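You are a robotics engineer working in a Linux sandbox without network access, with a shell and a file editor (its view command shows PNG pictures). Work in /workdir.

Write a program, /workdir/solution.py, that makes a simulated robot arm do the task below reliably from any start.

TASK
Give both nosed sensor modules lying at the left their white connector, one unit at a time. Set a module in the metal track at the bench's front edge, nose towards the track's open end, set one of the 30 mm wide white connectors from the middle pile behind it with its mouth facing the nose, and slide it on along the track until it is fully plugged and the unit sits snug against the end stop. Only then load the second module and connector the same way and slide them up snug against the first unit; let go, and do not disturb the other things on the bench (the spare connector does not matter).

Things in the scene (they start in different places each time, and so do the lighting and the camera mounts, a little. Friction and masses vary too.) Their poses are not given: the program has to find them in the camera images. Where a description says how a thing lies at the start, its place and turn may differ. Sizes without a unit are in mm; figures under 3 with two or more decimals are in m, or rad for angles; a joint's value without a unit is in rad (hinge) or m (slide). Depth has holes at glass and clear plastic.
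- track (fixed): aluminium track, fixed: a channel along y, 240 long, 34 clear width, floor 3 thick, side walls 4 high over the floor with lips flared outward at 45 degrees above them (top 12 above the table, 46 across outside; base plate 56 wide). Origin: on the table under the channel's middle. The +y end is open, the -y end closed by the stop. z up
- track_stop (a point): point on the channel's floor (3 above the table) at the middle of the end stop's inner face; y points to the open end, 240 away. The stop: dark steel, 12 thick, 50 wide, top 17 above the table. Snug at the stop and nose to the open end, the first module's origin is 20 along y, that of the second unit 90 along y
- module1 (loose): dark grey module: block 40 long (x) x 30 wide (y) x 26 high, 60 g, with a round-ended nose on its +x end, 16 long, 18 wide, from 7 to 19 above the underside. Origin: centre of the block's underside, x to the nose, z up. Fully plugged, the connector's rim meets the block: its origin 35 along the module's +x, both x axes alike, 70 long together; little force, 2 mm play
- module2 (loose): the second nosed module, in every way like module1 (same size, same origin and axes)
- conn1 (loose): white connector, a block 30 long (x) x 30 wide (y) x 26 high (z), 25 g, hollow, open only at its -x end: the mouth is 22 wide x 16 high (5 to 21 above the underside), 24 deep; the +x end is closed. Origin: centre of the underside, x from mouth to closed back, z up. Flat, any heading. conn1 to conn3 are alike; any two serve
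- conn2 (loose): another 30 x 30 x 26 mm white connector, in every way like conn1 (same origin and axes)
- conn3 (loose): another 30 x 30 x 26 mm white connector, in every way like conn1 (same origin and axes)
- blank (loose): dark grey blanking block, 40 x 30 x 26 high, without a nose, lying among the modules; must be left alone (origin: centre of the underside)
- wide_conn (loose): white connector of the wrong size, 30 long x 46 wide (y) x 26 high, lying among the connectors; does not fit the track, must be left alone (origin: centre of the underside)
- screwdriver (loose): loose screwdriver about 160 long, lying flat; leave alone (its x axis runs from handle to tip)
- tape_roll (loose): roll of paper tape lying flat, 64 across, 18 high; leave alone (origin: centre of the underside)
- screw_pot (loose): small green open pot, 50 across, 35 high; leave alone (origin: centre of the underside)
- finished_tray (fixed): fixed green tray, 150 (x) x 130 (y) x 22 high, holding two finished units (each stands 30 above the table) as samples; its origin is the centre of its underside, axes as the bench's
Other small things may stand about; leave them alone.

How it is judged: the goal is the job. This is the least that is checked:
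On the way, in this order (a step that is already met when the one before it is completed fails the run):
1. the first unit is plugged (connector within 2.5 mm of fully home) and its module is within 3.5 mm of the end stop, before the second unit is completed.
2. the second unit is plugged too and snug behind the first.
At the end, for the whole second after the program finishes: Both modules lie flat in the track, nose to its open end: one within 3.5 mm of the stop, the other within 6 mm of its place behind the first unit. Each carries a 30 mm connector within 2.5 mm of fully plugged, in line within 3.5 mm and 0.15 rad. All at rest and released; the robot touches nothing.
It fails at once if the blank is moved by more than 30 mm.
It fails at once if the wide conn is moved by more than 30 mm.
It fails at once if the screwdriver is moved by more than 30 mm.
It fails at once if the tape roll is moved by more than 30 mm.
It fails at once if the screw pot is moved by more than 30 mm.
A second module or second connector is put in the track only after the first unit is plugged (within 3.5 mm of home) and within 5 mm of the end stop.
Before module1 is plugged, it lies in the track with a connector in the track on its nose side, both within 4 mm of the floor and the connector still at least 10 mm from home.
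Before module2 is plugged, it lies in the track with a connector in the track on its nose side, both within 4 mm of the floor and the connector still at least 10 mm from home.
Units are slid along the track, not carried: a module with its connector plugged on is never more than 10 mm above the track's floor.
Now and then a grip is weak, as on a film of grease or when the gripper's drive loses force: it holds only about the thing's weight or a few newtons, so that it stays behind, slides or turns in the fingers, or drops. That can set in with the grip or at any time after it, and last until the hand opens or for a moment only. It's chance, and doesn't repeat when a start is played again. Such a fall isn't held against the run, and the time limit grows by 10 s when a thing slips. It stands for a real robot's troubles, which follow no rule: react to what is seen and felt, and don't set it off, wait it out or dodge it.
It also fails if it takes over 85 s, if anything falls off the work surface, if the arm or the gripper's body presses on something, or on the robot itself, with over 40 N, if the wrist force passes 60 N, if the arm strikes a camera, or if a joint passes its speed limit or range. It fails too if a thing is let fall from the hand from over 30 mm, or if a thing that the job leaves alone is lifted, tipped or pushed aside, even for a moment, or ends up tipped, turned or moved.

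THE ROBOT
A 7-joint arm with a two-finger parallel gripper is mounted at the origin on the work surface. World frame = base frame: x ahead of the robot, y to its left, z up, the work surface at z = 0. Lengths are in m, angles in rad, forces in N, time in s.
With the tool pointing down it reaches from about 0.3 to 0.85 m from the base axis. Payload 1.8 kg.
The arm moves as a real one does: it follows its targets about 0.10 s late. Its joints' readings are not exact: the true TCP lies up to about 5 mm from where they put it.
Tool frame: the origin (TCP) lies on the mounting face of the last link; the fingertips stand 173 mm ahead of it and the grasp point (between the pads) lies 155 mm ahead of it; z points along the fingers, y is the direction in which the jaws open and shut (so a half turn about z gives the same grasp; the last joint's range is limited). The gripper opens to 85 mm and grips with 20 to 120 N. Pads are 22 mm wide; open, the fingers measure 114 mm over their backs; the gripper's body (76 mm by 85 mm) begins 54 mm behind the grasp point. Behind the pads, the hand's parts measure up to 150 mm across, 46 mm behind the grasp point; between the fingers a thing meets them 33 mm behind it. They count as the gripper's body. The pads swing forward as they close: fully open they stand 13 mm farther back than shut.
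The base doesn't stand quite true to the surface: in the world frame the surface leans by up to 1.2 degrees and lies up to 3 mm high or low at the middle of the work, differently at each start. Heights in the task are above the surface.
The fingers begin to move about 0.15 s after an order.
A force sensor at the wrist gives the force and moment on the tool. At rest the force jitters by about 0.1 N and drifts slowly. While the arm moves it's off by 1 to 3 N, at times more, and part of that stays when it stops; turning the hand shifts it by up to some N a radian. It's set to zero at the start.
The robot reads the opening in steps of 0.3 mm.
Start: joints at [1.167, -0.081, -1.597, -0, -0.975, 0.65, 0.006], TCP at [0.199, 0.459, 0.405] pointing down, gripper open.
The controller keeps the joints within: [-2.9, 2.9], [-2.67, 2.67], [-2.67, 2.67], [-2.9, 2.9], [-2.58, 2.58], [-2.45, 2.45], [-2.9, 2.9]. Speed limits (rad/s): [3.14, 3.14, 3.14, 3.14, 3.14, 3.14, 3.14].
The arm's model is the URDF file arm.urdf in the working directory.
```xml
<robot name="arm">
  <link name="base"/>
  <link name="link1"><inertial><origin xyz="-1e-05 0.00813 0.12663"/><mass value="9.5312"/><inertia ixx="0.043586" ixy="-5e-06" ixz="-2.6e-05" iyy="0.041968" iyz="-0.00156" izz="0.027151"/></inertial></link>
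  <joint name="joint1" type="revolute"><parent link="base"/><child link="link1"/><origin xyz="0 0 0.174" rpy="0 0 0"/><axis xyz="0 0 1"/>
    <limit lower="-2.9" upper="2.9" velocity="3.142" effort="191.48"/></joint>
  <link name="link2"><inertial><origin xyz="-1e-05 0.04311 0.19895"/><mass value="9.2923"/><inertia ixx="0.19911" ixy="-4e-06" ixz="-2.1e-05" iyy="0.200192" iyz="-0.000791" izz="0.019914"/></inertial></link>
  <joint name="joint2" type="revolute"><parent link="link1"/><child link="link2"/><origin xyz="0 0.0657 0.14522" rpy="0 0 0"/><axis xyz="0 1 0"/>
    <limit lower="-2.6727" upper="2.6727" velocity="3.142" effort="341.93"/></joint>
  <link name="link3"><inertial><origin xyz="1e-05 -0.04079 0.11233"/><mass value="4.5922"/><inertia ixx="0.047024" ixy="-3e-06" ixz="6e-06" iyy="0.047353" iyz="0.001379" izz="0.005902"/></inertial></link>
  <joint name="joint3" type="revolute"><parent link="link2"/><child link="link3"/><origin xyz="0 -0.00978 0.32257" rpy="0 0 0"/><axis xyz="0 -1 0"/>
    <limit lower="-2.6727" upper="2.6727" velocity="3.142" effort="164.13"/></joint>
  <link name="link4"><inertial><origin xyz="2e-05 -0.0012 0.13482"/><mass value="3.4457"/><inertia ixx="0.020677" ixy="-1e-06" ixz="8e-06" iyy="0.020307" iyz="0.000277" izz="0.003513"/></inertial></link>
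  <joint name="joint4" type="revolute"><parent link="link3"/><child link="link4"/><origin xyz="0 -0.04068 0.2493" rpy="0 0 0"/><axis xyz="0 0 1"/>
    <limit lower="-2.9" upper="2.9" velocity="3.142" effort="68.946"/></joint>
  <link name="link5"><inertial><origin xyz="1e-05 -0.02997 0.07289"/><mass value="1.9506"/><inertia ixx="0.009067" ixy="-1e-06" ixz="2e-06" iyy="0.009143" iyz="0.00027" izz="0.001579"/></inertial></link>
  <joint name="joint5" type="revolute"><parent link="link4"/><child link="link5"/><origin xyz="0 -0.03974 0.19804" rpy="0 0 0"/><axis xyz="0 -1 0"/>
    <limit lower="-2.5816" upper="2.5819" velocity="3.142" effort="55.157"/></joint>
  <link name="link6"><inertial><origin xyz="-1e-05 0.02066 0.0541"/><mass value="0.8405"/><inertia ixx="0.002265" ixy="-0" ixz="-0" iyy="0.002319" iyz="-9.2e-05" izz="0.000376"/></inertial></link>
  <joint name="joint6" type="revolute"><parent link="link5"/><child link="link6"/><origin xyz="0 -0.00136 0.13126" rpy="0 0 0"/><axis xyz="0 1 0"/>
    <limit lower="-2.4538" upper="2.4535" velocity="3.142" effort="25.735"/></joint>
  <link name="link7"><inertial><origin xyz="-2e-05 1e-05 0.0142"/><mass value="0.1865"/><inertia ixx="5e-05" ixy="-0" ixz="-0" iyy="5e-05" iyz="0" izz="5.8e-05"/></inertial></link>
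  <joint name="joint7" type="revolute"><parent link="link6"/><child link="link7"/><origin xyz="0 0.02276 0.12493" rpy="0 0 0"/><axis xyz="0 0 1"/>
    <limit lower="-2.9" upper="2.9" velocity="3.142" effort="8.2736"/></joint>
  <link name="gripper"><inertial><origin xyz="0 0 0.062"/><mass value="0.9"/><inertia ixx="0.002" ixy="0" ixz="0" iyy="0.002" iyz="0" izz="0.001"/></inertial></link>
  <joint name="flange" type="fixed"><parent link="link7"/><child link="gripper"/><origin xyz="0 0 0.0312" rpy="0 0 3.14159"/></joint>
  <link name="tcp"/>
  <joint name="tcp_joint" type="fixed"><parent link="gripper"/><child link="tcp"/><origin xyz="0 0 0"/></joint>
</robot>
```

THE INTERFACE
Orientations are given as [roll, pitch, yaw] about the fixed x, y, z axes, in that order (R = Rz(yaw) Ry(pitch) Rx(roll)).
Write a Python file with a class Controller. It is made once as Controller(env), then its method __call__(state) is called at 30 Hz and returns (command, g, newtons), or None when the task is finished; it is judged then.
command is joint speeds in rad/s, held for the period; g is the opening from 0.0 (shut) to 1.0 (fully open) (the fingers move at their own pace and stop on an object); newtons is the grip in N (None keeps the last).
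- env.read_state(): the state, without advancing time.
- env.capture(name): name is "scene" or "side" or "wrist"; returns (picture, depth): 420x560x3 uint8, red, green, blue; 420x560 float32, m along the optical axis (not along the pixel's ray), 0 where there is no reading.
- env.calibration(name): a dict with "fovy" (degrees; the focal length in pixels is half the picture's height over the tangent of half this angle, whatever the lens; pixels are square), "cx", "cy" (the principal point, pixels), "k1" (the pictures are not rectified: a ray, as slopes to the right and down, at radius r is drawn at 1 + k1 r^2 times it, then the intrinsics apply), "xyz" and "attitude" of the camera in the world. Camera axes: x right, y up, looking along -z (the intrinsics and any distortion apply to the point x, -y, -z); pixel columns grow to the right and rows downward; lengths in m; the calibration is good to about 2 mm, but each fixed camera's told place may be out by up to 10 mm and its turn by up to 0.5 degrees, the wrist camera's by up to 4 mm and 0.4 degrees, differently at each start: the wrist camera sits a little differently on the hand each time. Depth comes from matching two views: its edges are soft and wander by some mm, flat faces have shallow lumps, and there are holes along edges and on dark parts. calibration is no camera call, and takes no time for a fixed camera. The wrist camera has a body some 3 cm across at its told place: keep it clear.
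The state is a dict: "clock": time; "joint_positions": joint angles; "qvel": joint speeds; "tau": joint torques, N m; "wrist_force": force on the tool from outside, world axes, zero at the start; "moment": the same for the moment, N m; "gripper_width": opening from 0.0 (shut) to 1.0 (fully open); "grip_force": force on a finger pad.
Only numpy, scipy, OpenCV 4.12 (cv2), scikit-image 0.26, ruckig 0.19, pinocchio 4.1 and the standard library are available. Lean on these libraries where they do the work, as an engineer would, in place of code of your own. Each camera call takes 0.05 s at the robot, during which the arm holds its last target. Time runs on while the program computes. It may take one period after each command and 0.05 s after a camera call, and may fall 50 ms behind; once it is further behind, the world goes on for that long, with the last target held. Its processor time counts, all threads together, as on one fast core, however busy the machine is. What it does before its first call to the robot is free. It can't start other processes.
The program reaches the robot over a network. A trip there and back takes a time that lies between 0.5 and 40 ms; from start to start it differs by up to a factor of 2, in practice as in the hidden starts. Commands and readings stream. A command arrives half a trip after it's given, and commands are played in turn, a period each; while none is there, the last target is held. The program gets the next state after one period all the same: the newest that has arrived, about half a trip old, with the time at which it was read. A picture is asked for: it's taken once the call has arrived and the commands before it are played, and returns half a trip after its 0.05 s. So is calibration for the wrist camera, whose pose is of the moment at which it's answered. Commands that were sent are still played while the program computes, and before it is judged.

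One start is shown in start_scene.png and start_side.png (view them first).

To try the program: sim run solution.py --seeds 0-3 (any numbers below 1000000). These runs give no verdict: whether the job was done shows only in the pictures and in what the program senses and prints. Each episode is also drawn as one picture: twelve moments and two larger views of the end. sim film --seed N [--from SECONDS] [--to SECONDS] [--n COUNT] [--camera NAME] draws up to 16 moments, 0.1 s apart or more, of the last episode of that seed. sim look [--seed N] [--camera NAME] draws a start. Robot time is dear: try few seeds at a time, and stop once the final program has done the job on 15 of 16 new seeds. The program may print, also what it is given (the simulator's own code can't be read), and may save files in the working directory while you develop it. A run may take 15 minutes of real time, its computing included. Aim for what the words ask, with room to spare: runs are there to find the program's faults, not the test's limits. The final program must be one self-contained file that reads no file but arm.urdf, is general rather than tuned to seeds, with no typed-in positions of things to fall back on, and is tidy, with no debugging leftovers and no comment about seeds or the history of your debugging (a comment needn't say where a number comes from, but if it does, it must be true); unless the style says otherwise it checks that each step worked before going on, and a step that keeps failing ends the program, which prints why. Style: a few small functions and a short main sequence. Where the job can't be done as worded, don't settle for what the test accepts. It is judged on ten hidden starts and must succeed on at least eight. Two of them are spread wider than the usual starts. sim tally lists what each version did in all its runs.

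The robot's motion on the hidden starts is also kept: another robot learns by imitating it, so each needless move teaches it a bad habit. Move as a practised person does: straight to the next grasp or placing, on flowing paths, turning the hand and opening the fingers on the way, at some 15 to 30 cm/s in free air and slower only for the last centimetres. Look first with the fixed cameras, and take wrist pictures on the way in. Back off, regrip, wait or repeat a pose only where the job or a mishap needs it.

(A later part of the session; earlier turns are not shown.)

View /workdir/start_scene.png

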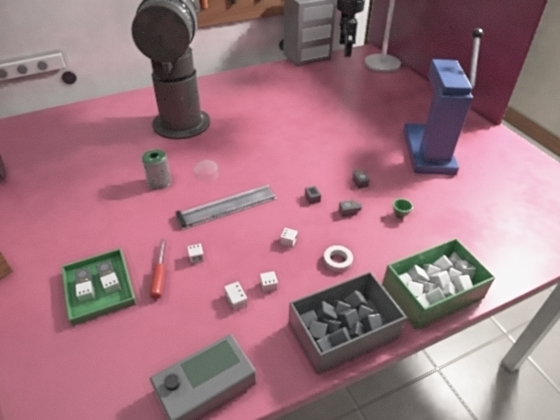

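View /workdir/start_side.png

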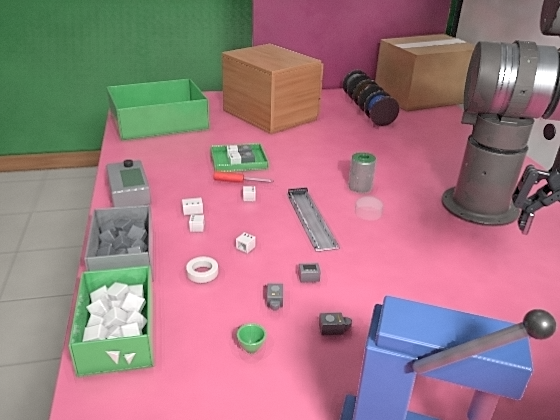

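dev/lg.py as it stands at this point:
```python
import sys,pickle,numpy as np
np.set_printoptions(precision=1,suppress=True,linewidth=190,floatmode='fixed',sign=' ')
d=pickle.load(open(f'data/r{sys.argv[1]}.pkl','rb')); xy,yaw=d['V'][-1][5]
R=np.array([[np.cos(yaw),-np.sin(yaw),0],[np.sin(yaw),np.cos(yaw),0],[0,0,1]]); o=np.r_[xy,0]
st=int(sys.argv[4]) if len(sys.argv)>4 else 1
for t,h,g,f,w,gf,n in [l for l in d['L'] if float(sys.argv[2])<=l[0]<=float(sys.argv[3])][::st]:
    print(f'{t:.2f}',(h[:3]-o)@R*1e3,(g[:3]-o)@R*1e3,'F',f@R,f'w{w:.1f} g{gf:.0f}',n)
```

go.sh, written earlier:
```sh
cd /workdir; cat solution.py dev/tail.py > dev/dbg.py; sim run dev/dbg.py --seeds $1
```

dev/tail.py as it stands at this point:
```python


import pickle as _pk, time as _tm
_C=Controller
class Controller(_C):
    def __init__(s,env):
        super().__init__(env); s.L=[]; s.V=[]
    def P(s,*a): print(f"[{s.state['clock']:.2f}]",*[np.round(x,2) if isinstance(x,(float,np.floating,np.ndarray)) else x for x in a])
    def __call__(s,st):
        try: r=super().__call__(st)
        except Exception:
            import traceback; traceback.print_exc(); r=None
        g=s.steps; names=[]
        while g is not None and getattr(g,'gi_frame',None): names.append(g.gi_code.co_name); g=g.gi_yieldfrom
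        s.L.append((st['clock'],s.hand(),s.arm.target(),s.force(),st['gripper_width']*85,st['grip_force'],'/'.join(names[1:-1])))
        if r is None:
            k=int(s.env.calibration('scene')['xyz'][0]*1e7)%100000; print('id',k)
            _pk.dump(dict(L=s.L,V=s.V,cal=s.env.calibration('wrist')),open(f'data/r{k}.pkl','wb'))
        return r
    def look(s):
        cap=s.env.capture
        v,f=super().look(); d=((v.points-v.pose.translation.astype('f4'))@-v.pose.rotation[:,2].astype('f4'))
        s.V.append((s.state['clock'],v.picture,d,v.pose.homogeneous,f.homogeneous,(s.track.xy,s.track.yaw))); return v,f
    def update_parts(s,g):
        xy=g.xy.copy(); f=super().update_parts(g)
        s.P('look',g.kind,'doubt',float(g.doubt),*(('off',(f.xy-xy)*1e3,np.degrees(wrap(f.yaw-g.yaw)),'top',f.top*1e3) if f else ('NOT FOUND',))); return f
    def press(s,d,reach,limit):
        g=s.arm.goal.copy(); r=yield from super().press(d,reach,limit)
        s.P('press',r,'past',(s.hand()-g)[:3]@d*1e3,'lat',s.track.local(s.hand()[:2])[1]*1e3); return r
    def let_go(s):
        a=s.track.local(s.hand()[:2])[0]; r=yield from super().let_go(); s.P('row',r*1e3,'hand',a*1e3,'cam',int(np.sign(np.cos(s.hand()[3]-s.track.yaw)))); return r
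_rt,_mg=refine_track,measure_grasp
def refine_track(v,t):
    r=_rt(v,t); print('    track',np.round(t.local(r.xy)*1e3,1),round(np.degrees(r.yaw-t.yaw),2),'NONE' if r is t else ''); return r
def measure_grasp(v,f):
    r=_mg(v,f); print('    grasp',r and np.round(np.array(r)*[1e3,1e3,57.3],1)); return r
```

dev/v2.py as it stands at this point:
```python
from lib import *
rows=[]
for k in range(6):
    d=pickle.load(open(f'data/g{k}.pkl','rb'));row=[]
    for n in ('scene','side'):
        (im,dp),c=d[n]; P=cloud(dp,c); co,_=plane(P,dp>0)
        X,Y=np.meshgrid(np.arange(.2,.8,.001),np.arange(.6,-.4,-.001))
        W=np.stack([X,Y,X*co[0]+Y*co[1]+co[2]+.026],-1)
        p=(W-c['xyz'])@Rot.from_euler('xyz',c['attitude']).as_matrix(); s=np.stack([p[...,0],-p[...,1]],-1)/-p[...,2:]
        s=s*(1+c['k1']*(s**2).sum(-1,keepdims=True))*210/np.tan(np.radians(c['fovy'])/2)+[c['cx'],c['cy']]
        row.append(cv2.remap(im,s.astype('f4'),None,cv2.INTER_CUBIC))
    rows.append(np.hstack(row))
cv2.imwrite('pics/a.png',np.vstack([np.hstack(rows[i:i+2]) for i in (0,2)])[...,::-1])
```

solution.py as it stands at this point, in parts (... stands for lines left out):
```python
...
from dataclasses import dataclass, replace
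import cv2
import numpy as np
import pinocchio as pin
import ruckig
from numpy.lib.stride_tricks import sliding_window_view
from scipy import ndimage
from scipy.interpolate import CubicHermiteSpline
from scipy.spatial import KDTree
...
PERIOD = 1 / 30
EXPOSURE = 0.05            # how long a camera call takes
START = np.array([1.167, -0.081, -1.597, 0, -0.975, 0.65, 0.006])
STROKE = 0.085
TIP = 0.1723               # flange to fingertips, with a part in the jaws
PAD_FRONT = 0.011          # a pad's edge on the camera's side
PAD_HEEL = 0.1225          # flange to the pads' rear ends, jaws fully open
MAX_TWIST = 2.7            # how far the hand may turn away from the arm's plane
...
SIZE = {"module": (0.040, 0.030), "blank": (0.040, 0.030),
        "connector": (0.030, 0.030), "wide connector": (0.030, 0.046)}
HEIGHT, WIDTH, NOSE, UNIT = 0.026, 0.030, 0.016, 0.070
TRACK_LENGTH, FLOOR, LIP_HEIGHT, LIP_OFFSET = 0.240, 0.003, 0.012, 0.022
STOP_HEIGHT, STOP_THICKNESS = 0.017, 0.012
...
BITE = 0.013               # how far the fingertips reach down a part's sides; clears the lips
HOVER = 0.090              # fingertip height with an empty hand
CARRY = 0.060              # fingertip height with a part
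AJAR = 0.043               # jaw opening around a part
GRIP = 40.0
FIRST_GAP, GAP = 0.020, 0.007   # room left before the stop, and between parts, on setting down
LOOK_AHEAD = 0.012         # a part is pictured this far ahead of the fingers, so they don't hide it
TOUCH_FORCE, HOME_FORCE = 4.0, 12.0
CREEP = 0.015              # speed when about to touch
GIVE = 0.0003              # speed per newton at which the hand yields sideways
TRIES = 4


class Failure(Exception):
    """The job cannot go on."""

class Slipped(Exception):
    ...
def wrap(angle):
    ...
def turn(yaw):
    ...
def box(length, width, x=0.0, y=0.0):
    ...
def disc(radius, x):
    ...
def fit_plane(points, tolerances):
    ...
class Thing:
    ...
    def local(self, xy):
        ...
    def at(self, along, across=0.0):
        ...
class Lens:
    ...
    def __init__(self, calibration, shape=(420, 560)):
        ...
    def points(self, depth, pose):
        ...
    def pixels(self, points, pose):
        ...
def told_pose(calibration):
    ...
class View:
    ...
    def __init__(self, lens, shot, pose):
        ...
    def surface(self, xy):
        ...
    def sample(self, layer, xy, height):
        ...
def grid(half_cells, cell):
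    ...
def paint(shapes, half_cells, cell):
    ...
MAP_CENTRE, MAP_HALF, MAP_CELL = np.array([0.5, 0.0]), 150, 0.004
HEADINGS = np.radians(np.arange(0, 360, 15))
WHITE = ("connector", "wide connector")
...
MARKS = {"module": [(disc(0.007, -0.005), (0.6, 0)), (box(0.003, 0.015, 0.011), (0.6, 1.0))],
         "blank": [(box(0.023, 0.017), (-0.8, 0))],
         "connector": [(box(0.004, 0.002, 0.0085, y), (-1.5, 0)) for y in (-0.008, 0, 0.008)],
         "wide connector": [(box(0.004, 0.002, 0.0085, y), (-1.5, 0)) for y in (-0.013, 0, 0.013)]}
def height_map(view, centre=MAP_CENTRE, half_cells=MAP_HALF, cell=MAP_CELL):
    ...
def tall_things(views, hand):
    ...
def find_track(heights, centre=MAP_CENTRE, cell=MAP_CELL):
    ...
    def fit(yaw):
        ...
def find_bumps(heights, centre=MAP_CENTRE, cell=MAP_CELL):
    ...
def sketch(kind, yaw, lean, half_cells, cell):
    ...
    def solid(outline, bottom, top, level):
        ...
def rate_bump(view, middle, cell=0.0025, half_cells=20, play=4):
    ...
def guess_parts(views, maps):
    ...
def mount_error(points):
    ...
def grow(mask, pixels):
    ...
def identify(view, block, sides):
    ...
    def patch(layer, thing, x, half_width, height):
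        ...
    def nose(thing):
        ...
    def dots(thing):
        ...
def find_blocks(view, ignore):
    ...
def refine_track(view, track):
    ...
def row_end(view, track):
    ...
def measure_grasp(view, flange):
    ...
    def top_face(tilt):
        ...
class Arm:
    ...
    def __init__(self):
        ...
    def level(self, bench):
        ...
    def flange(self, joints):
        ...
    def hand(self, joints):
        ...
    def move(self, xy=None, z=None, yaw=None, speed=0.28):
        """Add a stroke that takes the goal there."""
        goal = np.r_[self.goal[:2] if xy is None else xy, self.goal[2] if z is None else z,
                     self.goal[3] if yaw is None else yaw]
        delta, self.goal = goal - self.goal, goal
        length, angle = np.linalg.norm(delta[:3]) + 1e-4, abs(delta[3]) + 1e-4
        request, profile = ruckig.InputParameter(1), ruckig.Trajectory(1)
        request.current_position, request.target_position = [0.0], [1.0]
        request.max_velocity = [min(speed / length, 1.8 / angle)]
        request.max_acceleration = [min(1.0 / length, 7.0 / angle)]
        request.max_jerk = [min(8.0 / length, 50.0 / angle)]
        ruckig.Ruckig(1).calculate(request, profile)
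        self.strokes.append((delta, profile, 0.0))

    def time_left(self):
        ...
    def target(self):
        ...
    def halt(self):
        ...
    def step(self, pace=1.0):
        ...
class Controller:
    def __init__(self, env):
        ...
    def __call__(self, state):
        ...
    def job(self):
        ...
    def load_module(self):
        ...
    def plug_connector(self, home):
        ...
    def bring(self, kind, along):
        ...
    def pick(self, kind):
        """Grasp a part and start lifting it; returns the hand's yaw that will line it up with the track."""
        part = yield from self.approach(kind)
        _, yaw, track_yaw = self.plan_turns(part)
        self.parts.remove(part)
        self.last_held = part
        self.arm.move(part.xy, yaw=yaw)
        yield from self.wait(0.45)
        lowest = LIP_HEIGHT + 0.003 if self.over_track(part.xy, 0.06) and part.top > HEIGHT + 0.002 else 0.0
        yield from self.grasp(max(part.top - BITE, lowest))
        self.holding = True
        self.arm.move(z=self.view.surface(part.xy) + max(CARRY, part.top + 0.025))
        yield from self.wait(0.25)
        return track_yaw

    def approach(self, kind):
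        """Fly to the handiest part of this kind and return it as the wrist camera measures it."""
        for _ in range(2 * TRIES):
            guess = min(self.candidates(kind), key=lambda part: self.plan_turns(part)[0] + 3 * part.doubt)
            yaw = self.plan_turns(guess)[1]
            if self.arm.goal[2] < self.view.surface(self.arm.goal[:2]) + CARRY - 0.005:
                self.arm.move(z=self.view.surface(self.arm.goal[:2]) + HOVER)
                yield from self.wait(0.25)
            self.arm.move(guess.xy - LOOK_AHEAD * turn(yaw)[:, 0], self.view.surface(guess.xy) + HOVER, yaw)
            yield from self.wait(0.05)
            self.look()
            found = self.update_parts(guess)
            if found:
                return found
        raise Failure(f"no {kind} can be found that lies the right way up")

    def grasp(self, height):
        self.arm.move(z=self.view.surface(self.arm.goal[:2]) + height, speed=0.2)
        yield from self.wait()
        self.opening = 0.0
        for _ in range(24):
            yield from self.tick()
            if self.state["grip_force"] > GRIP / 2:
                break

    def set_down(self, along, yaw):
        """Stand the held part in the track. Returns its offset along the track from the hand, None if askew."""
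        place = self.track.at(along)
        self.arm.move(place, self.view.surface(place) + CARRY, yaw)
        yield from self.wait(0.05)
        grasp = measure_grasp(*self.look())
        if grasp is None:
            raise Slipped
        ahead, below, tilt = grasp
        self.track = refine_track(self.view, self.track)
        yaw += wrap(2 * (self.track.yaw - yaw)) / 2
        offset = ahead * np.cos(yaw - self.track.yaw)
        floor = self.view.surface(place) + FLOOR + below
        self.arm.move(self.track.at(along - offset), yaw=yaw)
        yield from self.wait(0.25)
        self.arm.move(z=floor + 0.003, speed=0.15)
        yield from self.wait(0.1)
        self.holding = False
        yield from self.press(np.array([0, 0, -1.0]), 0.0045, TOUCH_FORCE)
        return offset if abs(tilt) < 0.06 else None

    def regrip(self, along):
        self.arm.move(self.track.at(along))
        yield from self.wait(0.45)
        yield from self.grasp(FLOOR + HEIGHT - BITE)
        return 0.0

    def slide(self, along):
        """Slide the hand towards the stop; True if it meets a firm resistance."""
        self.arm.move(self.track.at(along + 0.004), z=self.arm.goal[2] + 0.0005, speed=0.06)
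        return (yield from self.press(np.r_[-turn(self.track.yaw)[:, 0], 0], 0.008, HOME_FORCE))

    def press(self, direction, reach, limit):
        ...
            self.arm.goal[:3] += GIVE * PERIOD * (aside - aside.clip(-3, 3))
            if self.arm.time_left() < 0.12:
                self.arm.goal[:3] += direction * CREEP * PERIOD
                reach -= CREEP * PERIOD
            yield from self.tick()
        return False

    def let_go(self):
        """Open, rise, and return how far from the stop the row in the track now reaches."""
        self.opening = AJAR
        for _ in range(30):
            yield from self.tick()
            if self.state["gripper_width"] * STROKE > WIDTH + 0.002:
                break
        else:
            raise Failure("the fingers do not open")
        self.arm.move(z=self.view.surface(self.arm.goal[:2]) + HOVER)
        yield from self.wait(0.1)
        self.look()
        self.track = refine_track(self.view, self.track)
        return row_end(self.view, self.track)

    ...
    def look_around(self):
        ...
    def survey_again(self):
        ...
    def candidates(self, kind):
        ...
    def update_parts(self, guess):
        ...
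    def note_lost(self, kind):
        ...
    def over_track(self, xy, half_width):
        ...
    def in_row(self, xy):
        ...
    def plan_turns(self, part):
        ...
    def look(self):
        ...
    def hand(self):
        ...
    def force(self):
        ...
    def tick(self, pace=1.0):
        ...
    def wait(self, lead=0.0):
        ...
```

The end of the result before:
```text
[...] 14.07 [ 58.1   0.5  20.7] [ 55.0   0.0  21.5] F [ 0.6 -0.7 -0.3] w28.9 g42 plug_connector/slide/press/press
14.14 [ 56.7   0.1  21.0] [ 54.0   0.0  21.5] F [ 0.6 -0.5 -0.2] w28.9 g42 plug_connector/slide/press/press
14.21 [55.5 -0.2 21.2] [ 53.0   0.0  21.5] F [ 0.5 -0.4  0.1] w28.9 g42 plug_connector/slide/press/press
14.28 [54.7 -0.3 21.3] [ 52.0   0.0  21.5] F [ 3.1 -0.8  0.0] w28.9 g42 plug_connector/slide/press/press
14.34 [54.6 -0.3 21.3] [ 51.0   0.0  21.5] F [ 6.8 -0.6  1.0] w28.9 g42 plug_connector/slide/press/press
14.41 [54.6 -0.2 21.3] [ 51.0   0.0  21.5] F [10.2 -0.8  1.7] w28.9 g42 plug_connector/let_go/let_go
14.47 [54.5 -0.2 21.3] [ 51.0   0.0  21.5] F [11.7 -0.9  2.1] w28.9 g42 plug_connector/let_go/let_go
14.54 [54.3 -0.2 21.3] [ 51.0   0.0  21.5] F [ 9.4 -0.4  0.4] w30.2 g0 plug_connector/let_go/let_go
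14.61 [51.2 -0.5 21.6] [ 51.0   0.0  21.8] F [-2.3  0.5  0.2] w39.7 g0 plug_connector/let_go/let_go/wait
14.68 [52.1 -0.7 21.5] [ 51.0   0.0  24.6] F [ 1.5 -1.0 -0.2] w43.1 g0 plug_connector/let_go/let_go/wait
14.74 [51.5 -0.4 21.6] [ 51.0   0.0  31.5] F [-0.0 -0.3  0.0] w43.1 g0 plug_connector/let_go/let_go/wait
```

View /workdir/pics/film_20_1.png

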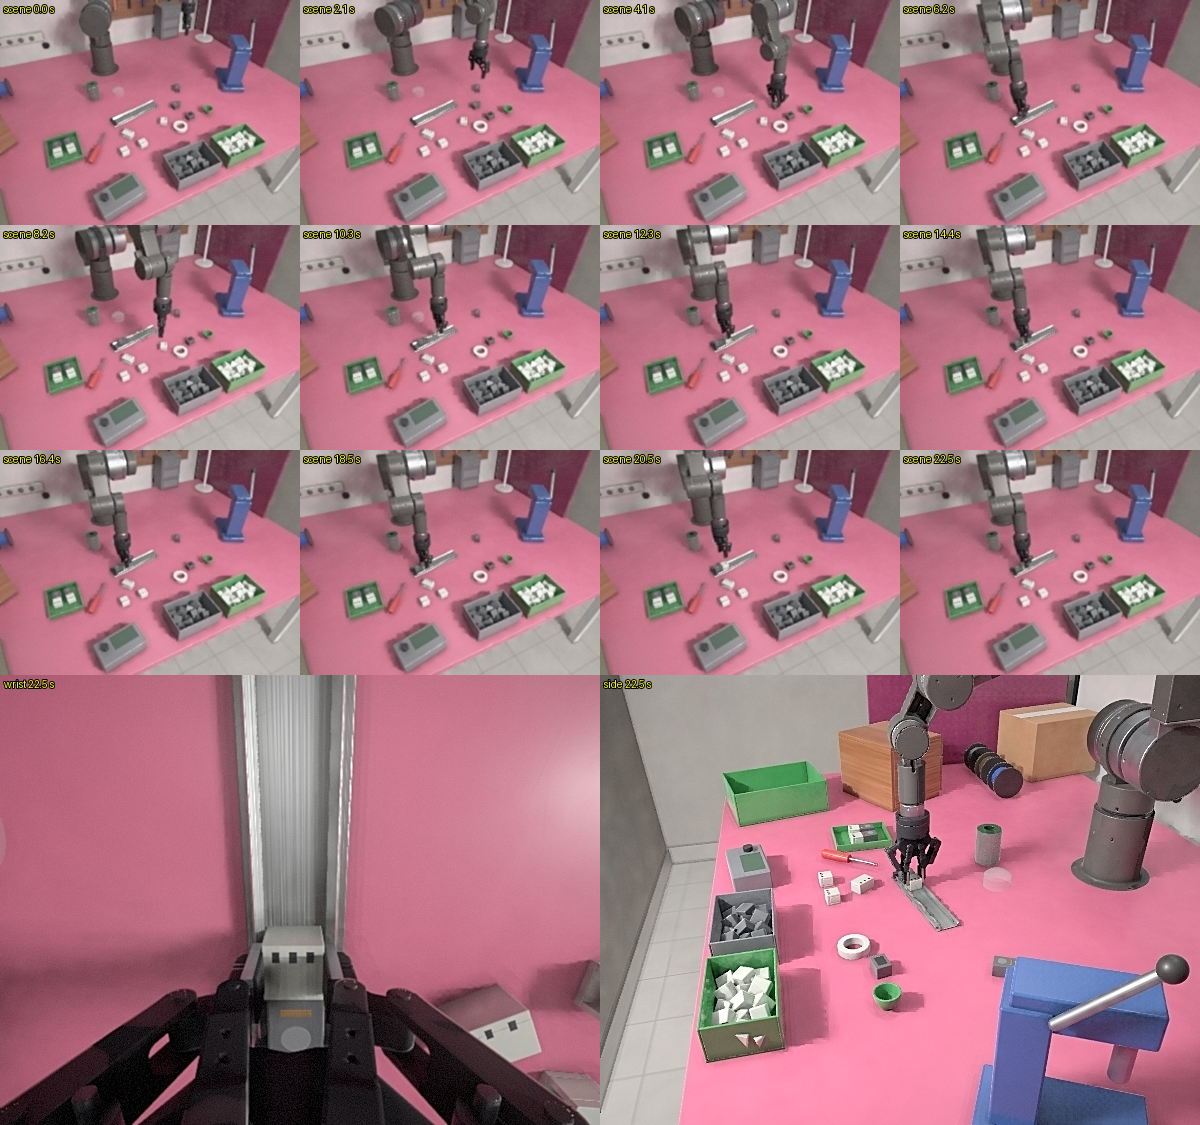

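```bash
cd /workdir; python - <<'E'
s=open('solution.py').read()
def rep(a,b,new):
    global s
    i=s.index(a); j=s.index(b,i) if b else len(s); s=s[:i]+new+s[j:]
s=s.replace("min(1.0 / length, 7.0 / angle)","min(3.5 * speed / length, 7.0 / angle)").replace("min(8.0 / length, 50.0 / angle)","min(28 * speed / length, 50.0 / angle)")
rep('''        self.arm.move(z=floor + 0.003''','    def regrip','''        self.arm.move(z=floor - SEAT, speed=0.11)
        yield from self.wait(0.4)
        self.holding = False
        yield from self.press(np.array([0, 0, -1.0]), 0.0, BLOCKED_FORCE)
        seated = self.hand()[2] < floor + 0.0015
        return offset if seated and abs(tilt) < 0.06 else None

''')
rep('        self.arm.move(self.track.at(along + 0.004)','    def let_go','''        self.arm.move(self.track.at(along + 0.002), speed=0.08)
        return (yield from self.press(np.r_[-turn(self.track.yaw)[:, 0], 0], 0.012, HOME_FORCE))

    def press(self, direction, reach, limit):
        """Finish the strokes, creep on by up to reach and let the arm catch up; True if the force met the limit first."""
        zero, settling = self.force(), 4
        while settling:
            force = self.force() - zero
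            pressure = -force @ direction
            if pressure > limit:
                self.arm.halt()
                self.arm.goal[:3] += direction * ((self.hand() - self.arm.goal)[:3] @ direction)
                return True
            aside = force + pressure * direction
            self.arm.goal[:3] += GIVE * PERIOD * (aside - aside.clip(-3, 3))
            if self.arm.time_left() < 0.2 and reach > 0:
                self.arm.goal[:3] += direction * CREEP * PERIOD
                reach -= CREEP * PERIOD
            elif not self.arm.strokes:
                settling -= 1
            yield from self.tick()
        return False

''')
s=s.replace("TOUCH_FORCE, HOME_FORCE = 4.0, 12.0","SEAT = 0.0005              # the hand aims this far below a part's resting height; the arm gives\nHOME_FORCE, BLOCKED_FORCE = 9.0, 12.0").replace("CREEP = 0.015 ","CREEP = 0.020 ").replace("GIVE = 0.0003","GIVE = 0.0006")
s=s.replace("+ height, speed=0.2)","+ height, speed=0.16)").replace("yield from self.wait(0.45)","yield from self.wait(0.5)")
s=s.replace('''        yield from self.wait(0.25)
        self.arm.move(z=floor''','''        yield from self.wait(0.35)
        self.arm.move(z=floor''')
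open('solution.py','w').write(s)
E
bash dev/go.sh 0-3
```

```text
seed 0: ran (30.72 s, 0.42 s of it while the program computed)
  peaks (forces smoothed over 0.04 s; joint_speed as a share of its limit): {'wrist_N': 23.5, 'joint_speed': 0.49}
  printed:
    [2.20] look module doubt 0.19 off [6.2  1.06] 0.78 top 26.08
        grasp [ 0.7 12.9  0. ]
        track [ 0.  -3.4] 0.25 
    [6.94] press False past -0.83 lat -0.84
        track [-4.1  0.2] -0.05 
    [7.74] row 62.88 hand 38.86 cam 1
    [9.06] look connector doubt 0.1 off [3.08 2.13] 5.81 top 26.04
        grasp [ 0.  13.2  0. ]
        track [ 0.  -0.5] 0.05 
    [12.72] press True past -0.39 lat 0.92
    [13.82] press True past 2.08 lat -0.16
        track [-0.   0.5] -0.07 
    [14.62] row 69.37 hand 54.92 cam 1
    Unit 1 is plugged and snug.
    [16.68] look module doubt 0.14 off [-1.01  1.85] 2.59 top 26.09
        grasp [-0.7 13.2  0. ]
        track [-0.  -0.7] 0.11 
    [21.11] press False past -0.66 lat -0.21
        track [0.  0.5] -0.11 
    [21.91] row 115.83 hand 97.25 cam 1
    [23.32] look connector doubt 0.0 off [0.69 1.55] 1.01 top 26.02
        grasp [-0.5 13.7  0. ]
        track [ 0.  -1.7] -0.11 
    [27.53] press False past -0.75 lat -0.32
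    [28.47] press True past 3.14 lat -1.0
        track [-0.   0.1] -0.05 
    [29.27] row 139.41 hand 123.37 cam -1
    Unit 2 is plugged and snug.
    id 47213
seed 1: ran (29.33 s, 0.62 s of it while the program computed)
  peaks (forces smoothed over 0.04 s; joint_speed as a share of its limit): {'wrist_N': 18.7, 'joint_speed': 0.56}
  printed:
    [2.65] look module doubt 0.22 off [-2.1   4.21] -0.26 top 25.94
        grasp [-0.2 13.2  0. ]
        track [-0.  -5.6] 0.53 
    [6.88] press False past -0.59 lat -0.66
        track [-1.7  0.2] 0.01 
    [7.68] row 60.77 hand 40.24 cam 1
    [8.77] look connector doubt 0.1 off [ 3.05 -0.27] 0.74 top 26.07
        grasp [ 0.1 13.3  0. ]
        track [ 0. -0.] -0.08 
    [12.31] press False past -0.68 lat -0.64
    [13.38] press True past 1.4 lat 0.59
        track [-0.  -0.1] 0.13 
    [14.18] row 70.12 hand 55.45 cam 1
    Unit 1 is plugged and snug.
    [15.86] look module doubt 0.0 off [-0.77  1.06] 0.71 top 26.13
        grasp [-0.7 13.2  0. ]
        track [-0.  -0.4] 0.05 
    [19.93] press False past -0.67 lat -0.51
        track [-0.   0.4] -0.09 
    [20.73] row 116.04 hand 97.23 cam 1
    [22.11] look connector doubt 0.1 off [ 2.73 -1.07] 5.61 top 26.17
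        grasp [-0.2 13.3  0. ]
        track [-0.   0.3] -0.16 
    [25.98] press False past -0.86 lat -0.8
    [27.02] press True past 1.47 lat 0.07
        track [-0.  -0.5] 0.18 
    [27.82] row 142.35 hand 125.78 cam 1
    Unit 2 is plugged and snug.
    id 8160
seed 2: ran (31.85 s, 0.61 s of it while the program computed)
  peaks (forces smoothed over 0.04 s; joint_speed as a share of its limit): {'wrist_N': 17.24, 'joint_speed': 0.6}
  printed:
    [2.67] look module doubt 0.12 off [ 1.88 -3.4 ] -6.3 top 25.84
        grasp [ 0.3 13.3  0. ]
        track [-0.  -5.3] 0.61 
    [7.47] press False past -0.45 lat -0.35
        track [ 2.9 -0.1] 0.05 
    [8.27] row 55.08 hand 39.29 cam 1
    [9.62] look connector doubt 0.1 off [ 4.57 -1.78] 7.06 top 25.98
        grasp [ 0.2 13.7  0. ]
        track [ 1.  -0.1] 0.26 
    [13.56] press False past -0.41 lat -0.2
    [14.59] press True past 2.43 lat 0.83
        track [-0.   0.2] -0.26 
    [15.39] row 68.86 hand 54.38 cam 1
    Unit 1 is plugged and snug.
    [17.71] look module doubt 0.45 off [-1.59  4.86] -8.42 top 26.08
        grasp [ 0.1 13.7  0. ]
        track [-0.  -0.2] 0.06 
    [22.44] press False past -0.6 lat -0.65
        track [0.  0.1] -0.03 
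    [23.24] row 115.94 hand 96.97 cam 1
    [24.59] look connector doubt 0.0 off [0.49 0.91] -0.29 top 26.04
        grasp [ 0.3 13.6  0. ]
        track [0.  1.4] -0.4 
    [28.57] press False past -0.48 lat -0.54
    [29.60] press True past 3.93 lat -1.44
        track [ 0.  -1.1] 0.34 
    [30.40] row 138.85 hand 123.38 cam -1
    Unit 2 is plugged and snug.
    id 98512
seed 3: ran (30.87 s, 0.5 s of it while the program computed)
  peaks (forces smoothed over 0.04 s; joint_speed as a share of its limit): {'wrist_N': 20.98, 'joint_speed': 0.53}
  printed:
    [2.42] look module doubt 0.17 off [4.01 1.87] -5.77 top 26.11
        grasp [-0.6 18.6  4. ]
        track [ 0.  -4.2] 0.88 
    [7.36] press False past -0.38 lat -0.49
        track [-2.8  0.1] 0.01 
    [8.16] row 62.59 hand 40.46 cam 1
    [9.28] look connector doubt 0.1 off [ 0.53 -0.03] 4.33 top 26.06
        grasp [ 0.6 13.4  0. ]
        track [ 0.  -0.9] 0.25 
    [12.85] press False past -0.61 lat -0.58
    [14.02] press True past 2.22 lat 1.42
        track [-0.   0.7] -0.15 
    [14.82] row 69.29 hand 54.23 cam 1
    Unit 1 is plugged and snug.
    [16.87] look module doubt 0.0 off [-0.06 -2.07] -1.73 top 26.12
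        grasp [-0.1 13.3  0. ]
        track [-0.  -0.7] 0.15 
    [21.30] press False past -0.51 lat -0.4
        track [-0.   0.5] -0.08 
    [22.10] row 116.55 hand 96.94 cam 1
    [23.58] look connector doubt 0.0 off [0.84 0.77] -1.86 top 26.03
        grasp [ 0.1 13.6  0. ]
        track [-0.  -1.5] -0.12 
    [27.66] press False past -0.32 lat -0.13
    [28.62] press True past 2.84 lat 1.68
        track [0. 0.] 0.06 
    [29.43] row 138.92 hand 124.26 cam -1
    Unit 2 is plugged and snug.
    id 80828
seed 0 drawn, picture: /workdir/pics/film_24_0.png
seed 1 drawn, picture: /workdir/pics/film_24_1.png
seed 2 drawn, picture: /workdir/pics/film_24_2.png
seed 3 drawn, picture: /workdir/pics/film_24_3.png
4 run
```

View /workdir/pics/film_24_1.png

```bash
cd /workdir; python dev/lg.py 47213 12.0 14.1 2;echo; python dev/lg.py 80828 3.2 7.6 3; cat > dev/pv.py <<'E'
import sys,pickle,numpy as np,cv2
T=[]
for a in sys.argv[1:]:
    k,idx=a.split(':'); d=pickle.load(open(f'data/r{k}.pkl','rb'))
    for i in (map(int,idx.split(',')) if idx else range(len(d['V']))):
        v=d['V'][i]; im=v[1][...,::-1].copy(); cv2.putText(im,f'{k} #{i} t={v[0]:.1f}',(5,20),0,.6,(255,255,255),2); T.append(im)
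T+=[T[0]*0]*(-len(T)%4)
cv2.imwrite('pics/a.png',np.vstack([np.hstack(T[i:i+4]) for i in range(0,len(T),4)]))
E
python dev/pv.py 8160:5,11 47213:5,11 80828:1,2,11 98512:11
```

View /workdir/pics/a.png

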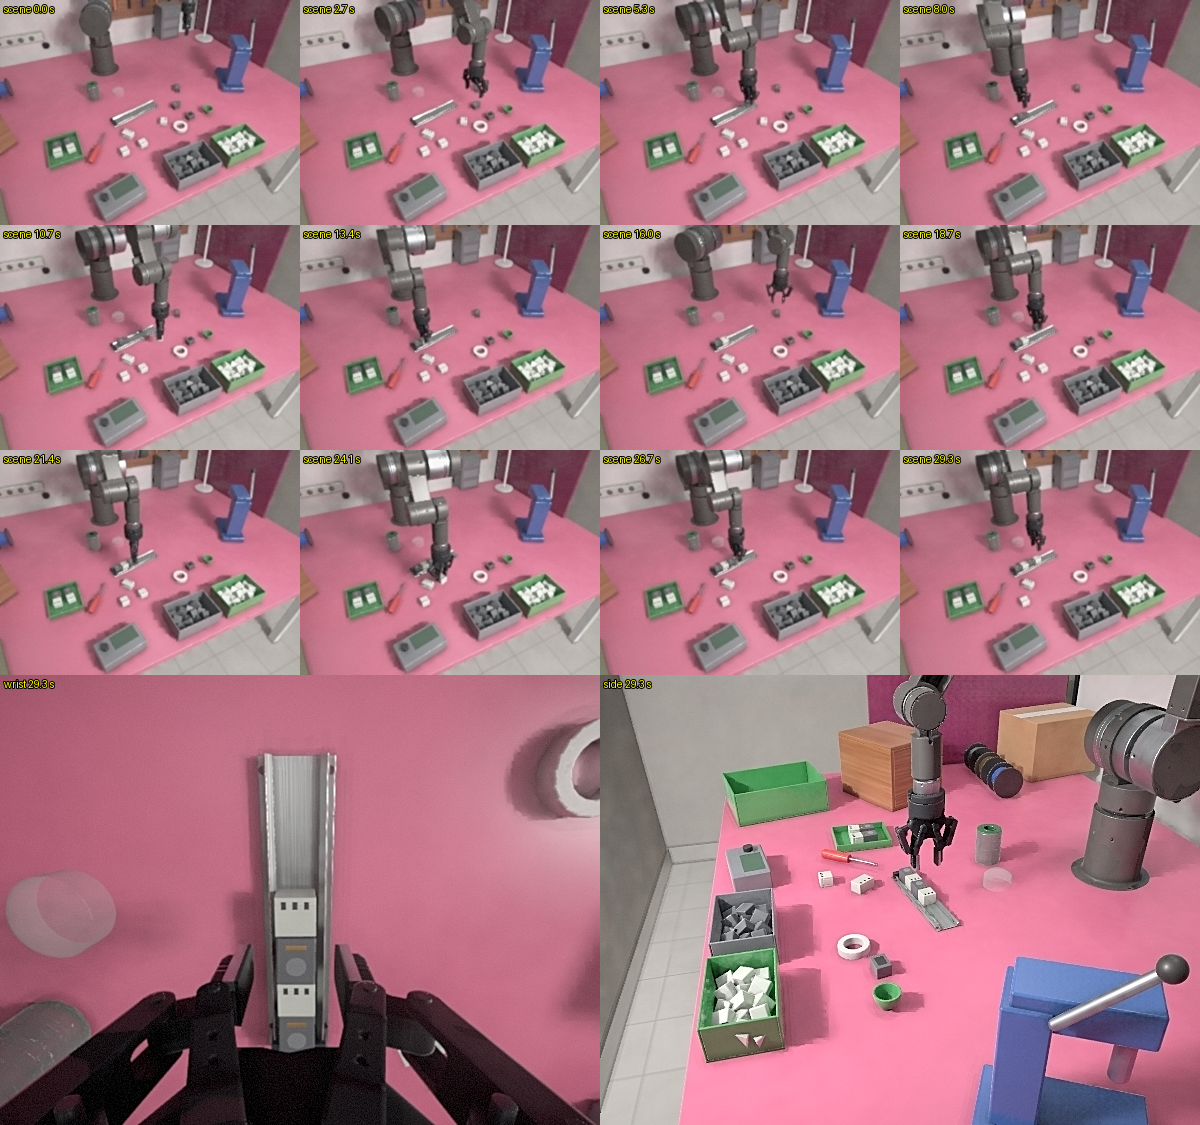

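```text
12.03 [102.3  -0.4  66.9] [ 100.9    1.6   61.2] F [-0.4  1.3 -0.8] w28.9 g41 plug_connector/bring/set_down/wait
12.09 [101.9  -1.2  66.7] [ 100.9    1.6   58.5] F [ 0.2 -0.9  0.3] w28.9 g41 plug_connector/bring/set_down/wait
12.16 [ 101.8    0.6   64.4] [ 100.9    1.6   54.2] F [ 0.2  0.4 -0.3] w28.9 g41 plug_connector/bring/set_down/wait
12.22 [ 101.7    1.8   60.0] [ 100.9    1.6   48.1] F [-0.1  0.8  0.6] w28.9 g41 plug_connector/bring/set_down/wait
12.29 [ 101.4    1.6   54.5] [ 100.9    1.6   41.1] F [ 0.2  0.5 -0.2] w28.9 g41 plug_connector/bring/set_down/wait
12.36 [ 101.3    1.7   47.7] [ 100.9    1.6   33.9] F [ 1.1 -0.1 -0.6] w28.9 g41 plug_connector/bring/set_down/press/press
12.43 [ 101.2    2.2   39.9] [ 100.9    1.6   27.5] F [ 0.8  1.4 -0.2] w28.9 g41 plug_connector/bring/set_down/press/press
12.49 [ 101.1    2.9   32.2] [ 100.9    1.6   22.6] F [ 1.2  1.5 -0.6] w28.9 g41 plug_connector/bring/set_down/press/press
12.56 [ 101.0    3.2   25.7] [ 100.9    1.6   19.5] F [ 1.2  0.7 -0.5] w28.9 g41 plug_connector/bring/set_down/press/press
12.62 [ 100.9    2.6   21.4] [ 100.9    1.6   18.0] F [ 0.5  0.2 -0.1] w28.9 g41 plug_connector/bring/set_down/press/press
12.69 [ 100.7    2.2   18.8] [ 100.9    1.6   17.7] F [-0.6  0.4 -0.5] w28.9 g41 plug_connector/bring/set_down/press/press
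12.76 [ 100.5    1.7   18.4] [ 100.8    1.6   17.8] F [-0.9  0.5  0.8] w28.9 g41 plug_connector/slide/press/press
12.82 [ 100.6    1.3   18.2] [ 100.0    1.6   17.6] F [ 0.0  0.4  0.2] w28.9 g41 plug_connector/slide/press/press
12.89 [ 100.6    1.4   18.1] [ 98.1   1.6  17.3] F [-0.3  0.8  3.1] w28.9 g42 plug_connector/slide/press/press
12.96 [ 100.2    1.5   18.1] [ 94.9   1.6  16.9] F [ 1.0  0.4  3.2] w28.9 g42 plug_connector/slide/press/press
13.03 [ 98.2   1.3  18.1] [ 90.5   1.6  16.7] F [ 1.6  0.4  7.3] w28.9 g42 plug_connector/slide/press/press
13.09 [ 95.2   1.1  18.1] [ 85.3   1.6  16.7] F [  4.6   0.5  13.8] w28.9 g43 plug_connector/slide/press/press
13.16 [ 91.1   0.9  18.1] [ 80.0   1.6  16.8] F [  5.8   0.3  21.1] w28.9 g44 plug_connector/slide/press/press
13.22 [ 86.2   0.9  18.1] [ 74.7   1.6  17.0] F [  6.2   0.8  23.4] w28.9 g44 plug_connector/slide/press/press
13.29 [ 80.9   1.0  18.1] [ 69.4   1.5  17.2] F [  6.0   0.3  21.5] w28.9 g44 plug_connector/slide/press/press
13.36 [ 75.6   1.0  18.2] [ 64.7   1.5  17.4] F [ 5.9 -0.1 20.9] w28.9 g44 plug_connector/slide/press/press
13.43 [ 70.4   1.1  18.2] [ 61.0   1.5  17.6] F [  6.5   0.4  21.5] w28.9 g44 plug_connector/slide/press/press
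13.49 [ 65.9   1.2  18.2] [ 57.9   1.5  17.7] F [  5.7   1.3  20.1] w28.9 g44 plug_connector/slide/press/press
13.56 [ 62.3   1.2  18.2] [ 55.3   1.5  17.8] F [  5.6   0.8  19.6] w28.9 g44 plug_connector/slide/press/press
13.62 [ 59.2   1.3  18.2] [ 53.7   1.5  17.9] F [  5.3   1.1  18.7] w28.9 g44 plug_connector/slide/press/press
13.69 [ 56.8   1.3  18.3] [ 52.3   1.5  18.0] F [  5.6   0.5  19.2] w28.9 g44 plug_connector/slide/press/press
13.76 [ 55.3   1.3  18.3] [ 51.0   1.5  18.0] F [  5.3   0.4  18.9] w28.9 g44 plug_connector/slide/press/press
13.82 [ 54.9   1.3  18.3] [ 54.9   1.5  18.1] F [ 10.6   0.1  19.3] w28.9 g44 plug_connector/let_go/let_go
13.89 [ 54.9   1.4  18.3] [ 54.9   1.5  18.1] F [13.2 -0.0 20.2] w28.9 g44 plug_connector/let_go/let_go
13.96 [ 54.9   1.3  18.3] [ 54.9   1.5  18.1] F [  5.9   1.8  19.4] w28.9 g44 plug_connector/let_go/let_go
14.03 [ 54.3   2.3  16.4] [ 54.9   1.5  18.1] F [-1.0 -0.8 -0.3] w34.8 g0 plug_connector/let_go/let_go/wait
14.09 [ 54.9   4.5  15.4] [ 54.9   1.5  19.4] F [ 1.0  2.6 -0.4] w42.5 g0 plug_connector/let_go/let_go/wait

3.21 [ 521.5 -107.6   25.9] [ 522.5 -108.1   18.2] F [-0.9  0.8 -1.1] w85.1 g0 load_module/bring/pick/grasp/wait
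3.31 [ 521.7 -107.4   18.5] [ 522.5 -108.1   17.0] F [-0.5 -0.0 -0.7] w85.1 g0 load_module/bring/pick/grasp/wait
3.41 [ 522.4 -108.0   17.2] [ 522.5 -108.1   17.0] F [-0.1  0.3 -0.4] w85.1 g0 load_module/bring/pick/grasp
3.51 [ 523.0 -108.7   17.7] [ 522.5 -108.1   17.0] F [ 0.2 -0.1  0.2] w85.1 g0 load_module/bring/pick/grasp
3.61 [ 522.8 -108.3   17.4] [ 522.5 -108.1   17.0] F [-0.1  0.5 -0.5] w75.0 g0 load_module/bring/pick/grasp
3.71 [ 523.0 -108.6   17.6] [ 522.5 -108.1   17.0] F [ 0.1  0.1 -0.1] w61.1 g0 load_module/bring/pick/grasp
3.81 [ 522.7 -107.9   17.1] [ 522.5 -108.1   17.0] F [ 0.1 -0.0 -0.3] w46.4 g0 load_module/bring/pick/grasp
3.91 [ 522.6 -107.9   17.0] [ 522.5 -108.1   17.0] F [-0.1 -0.3 -0.3] w30.7 g0 load_module/bring/pick/grasp
4.01 [ 522.9 -108.2   17.2] [ 522.5 -108.1   18.3] F [-0.8  0.2  8.7] w28.9 g41 load_module/bring/pick/wait
4.11 [ 522.7 -108.3   17.3] [ 522.5 -108.1   26.8] F [-0.0  0.1 -0.2] w28.9 g40 load_module/bring/pick/wait
4.21 [ 521.6 -105.9   18.9] [ 522.5 -108.1   42.0] F [ 0.5 -2.0 -2.5] w28.9 g40 load_module/bring/pick/wait
4.31 [ 519.6 -102.2   31.8] [ 522.1 -108.0   56.4] F [-1.1  0.4 -1.7] w28.9 g40 load_module/bring/set_down/wait
4.41 [ 522.3 -107.9   52.4] [ 516.7 -106.7   63.1] F [ 0.6 -1.1  0.1] w28.9 g40 load_module/bring/set_down/wait
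4.51 [ 522.3 -108.9   64.8] [ 502.0 -103.2   63.8] F [ 1.7  0.4 -0.7] w28.9 g40 load_module/bring/set_down/wait
4.61 [ 510.7 -107.4   68.3] [478.4 -97.6  63.7] F [ 1.7 -1.6  0.3] w28.9 g40 load_module/bring/set_down/wait
4.71 [486.5 -98.2  66.0] [451.3 -91.2  63.6] F [ 1.1 -1.0 -1.4] w28.9 g40 load_module/bring/set_down/wait
4.81 [458.7 -90.4  66.0] [424.1 -84.8  63.5] F [ 0.5  0.7 -2.8] w28.9 g40 load_module/bring/set_down/wait
4.91 [431.5 -84.6  66.5] [396.8 -78.3  63.4] F [ 2.2  0.4 -1.9] w28.9 g40 load_module/bring/set_down/wait
5.01 [404.2 -78.3  66.6] [369.6 -71.9  63.3] F [ 0.0 -0.6 -0.7] w28.9 g40 load_module/bring/set_down/wait
5.11 [377.0 -72.0  66.7] [342.3 -65.5  63.2] F [-1.9 -0.6 -1.5] w28.9 g40 load_module/bring/set_down/wait
5.21 [349.9 -65.8  66.7] [315.1 -59.0  63.1] F [-1.2  0.9 -1.2] w28.9 g40 load_module/bring/set_down/wait
5.31 [322.7 -59.6  66.7] [287.8 -52.6  63.0] F [-0.8 -1.1 -1.9] w28.9 g40 load_module/bring/set_down/wait
5.41 [295.5 -53.7  66.7] [260.6 -46.1  62.9] F [ 0.3 -0.0  0.2] w28.9 g40 load_module/bring/set_down/wait
5.51 [268.3 -48.0  66.7] [233.4 -39.7  62.8] F [-0.2  0.5 -2.1] w29.6 g10 load_module/bring/set_down/wait
5.61 [241.0 -42.2  66.7] [206.1 -33.2  62.7] F [-0.3 -0.5 -0.4] w28.6 g36 load_module/bring/set_down/wait
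5.71 [213.7 -36.2  66.7] [178.9 -26.8  62.6] F [ 1.9  1.4  1.8] w28.4 g45 load_module/bring/set_down/wait
5.81 [186.3 -30.2  66.6] [151.6 -20.3  62.5] F [ 0.3  0.5 -1.1] w28.4 g45 load_module/bring/set_down/wait
5.91 [159.0 -23.8  66.5] [124.4 -13.9  62.4] F [ 0.8  2.4 -0.7] w28.4 g45 load_module/bring/set_down/wait
6.01 [131.8 -16.7  66.8] [97.2 -7.5 62.3] F [-0.4  1.9 -1.7] w28.4 g45 load_module/bring/set_down/wait
6.11 [105.6  -7.4  65.0] [71.4 -1.4 62.2] F [-0.5  0.2  0.1] w28.4 g45 load_module/bring/set_down/wait
6.21 [79.6 -0.7 64.6] [ 53.1   3.0  62.1] F [-1.4  1.0  0.3] w28.4 g45 load_module/bring/set_down/wait
6.31 [ 59.2   4.6  64.5] [ 44.3   5.0  62.1] F [ 0.1  1.6 -1.2] w28.4 g45 load_module/bring/set_down/wait
6.41 [ 48.2   7.7  64.2] [ 42.9   5.3  62.0] F [-0.1 -0.5 -1.3] w28.4 g45 load_module/bring/set_down/wait
6.56 [ 44.8   6.6  63.5] [ 43.1   3.3  60.8] F [ 0.2  0.3 -0.6] w28.4 g45 load_module/bring/set_down/wait
6.66 [ 44.0   4.9  62.4] [ 43.4   1.8  56.2] F [ 1.3  0.5 -0.7] w28.4 g45 load_module/bring/set_down/wait
6.76 [ 42.4   2.2  58.5] [ 43.4   1.8  48.0] F [ 0.6 -0.8 -0.1] w28.4 g45 load_module/bring/set_down/wait
6.86 [ 41.5   0.2  52.4] [ 43.4   1.8  38.2] F [ 0.9  0.6 -1.1] w28.4 g45 load_module/bring/set_down/press/press
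6.96 [40.6 -1.8 43.6] [ 43.4   1.8  30.1] F [ 0.5 -0.8 -0.3] w28.4 g45 load_module/bring/set_down/press/press
7.06 [ 42.9   1.8  32.3] [ 43.4   1.8  25.6] F [ 0.1  0.0 -1.0] w28.4 g45 load_module/bring/set_down/press/press
7.16 [ 43.4   2.4  26.1] [ 43.4   1.8  24.5] F [-0.4  0.3 -1.6] w28.4 g45 load_module/bring/set_down/press/press
7.26 [ 43.5   2.0  24.8] [ 43.4   1.8  24.5] F [ 0.1  0.6 -0.2] w28.4 g46 load_module/bring/set_down/press/press
7.36 [ 43.2   1.3  24.9] [ 43.4   1.8  24.5] F [-0.1  0.1 -1.0] w28.4 g46 load_module/let_go/let_go
7.46 [ 43.3   1.4  24.8] [ 43.4   1.8  24.5] F [ 0.0  0.5 -0.7] w28.4 g46 load_module/let_go/let_go
7.56 [ 43.5   1.7  24.6] [ 43.4   1.8  24.6] F [-0.1  0.2 -0.3] w34.3 g0 load_module/let_go/let_go/wait
```

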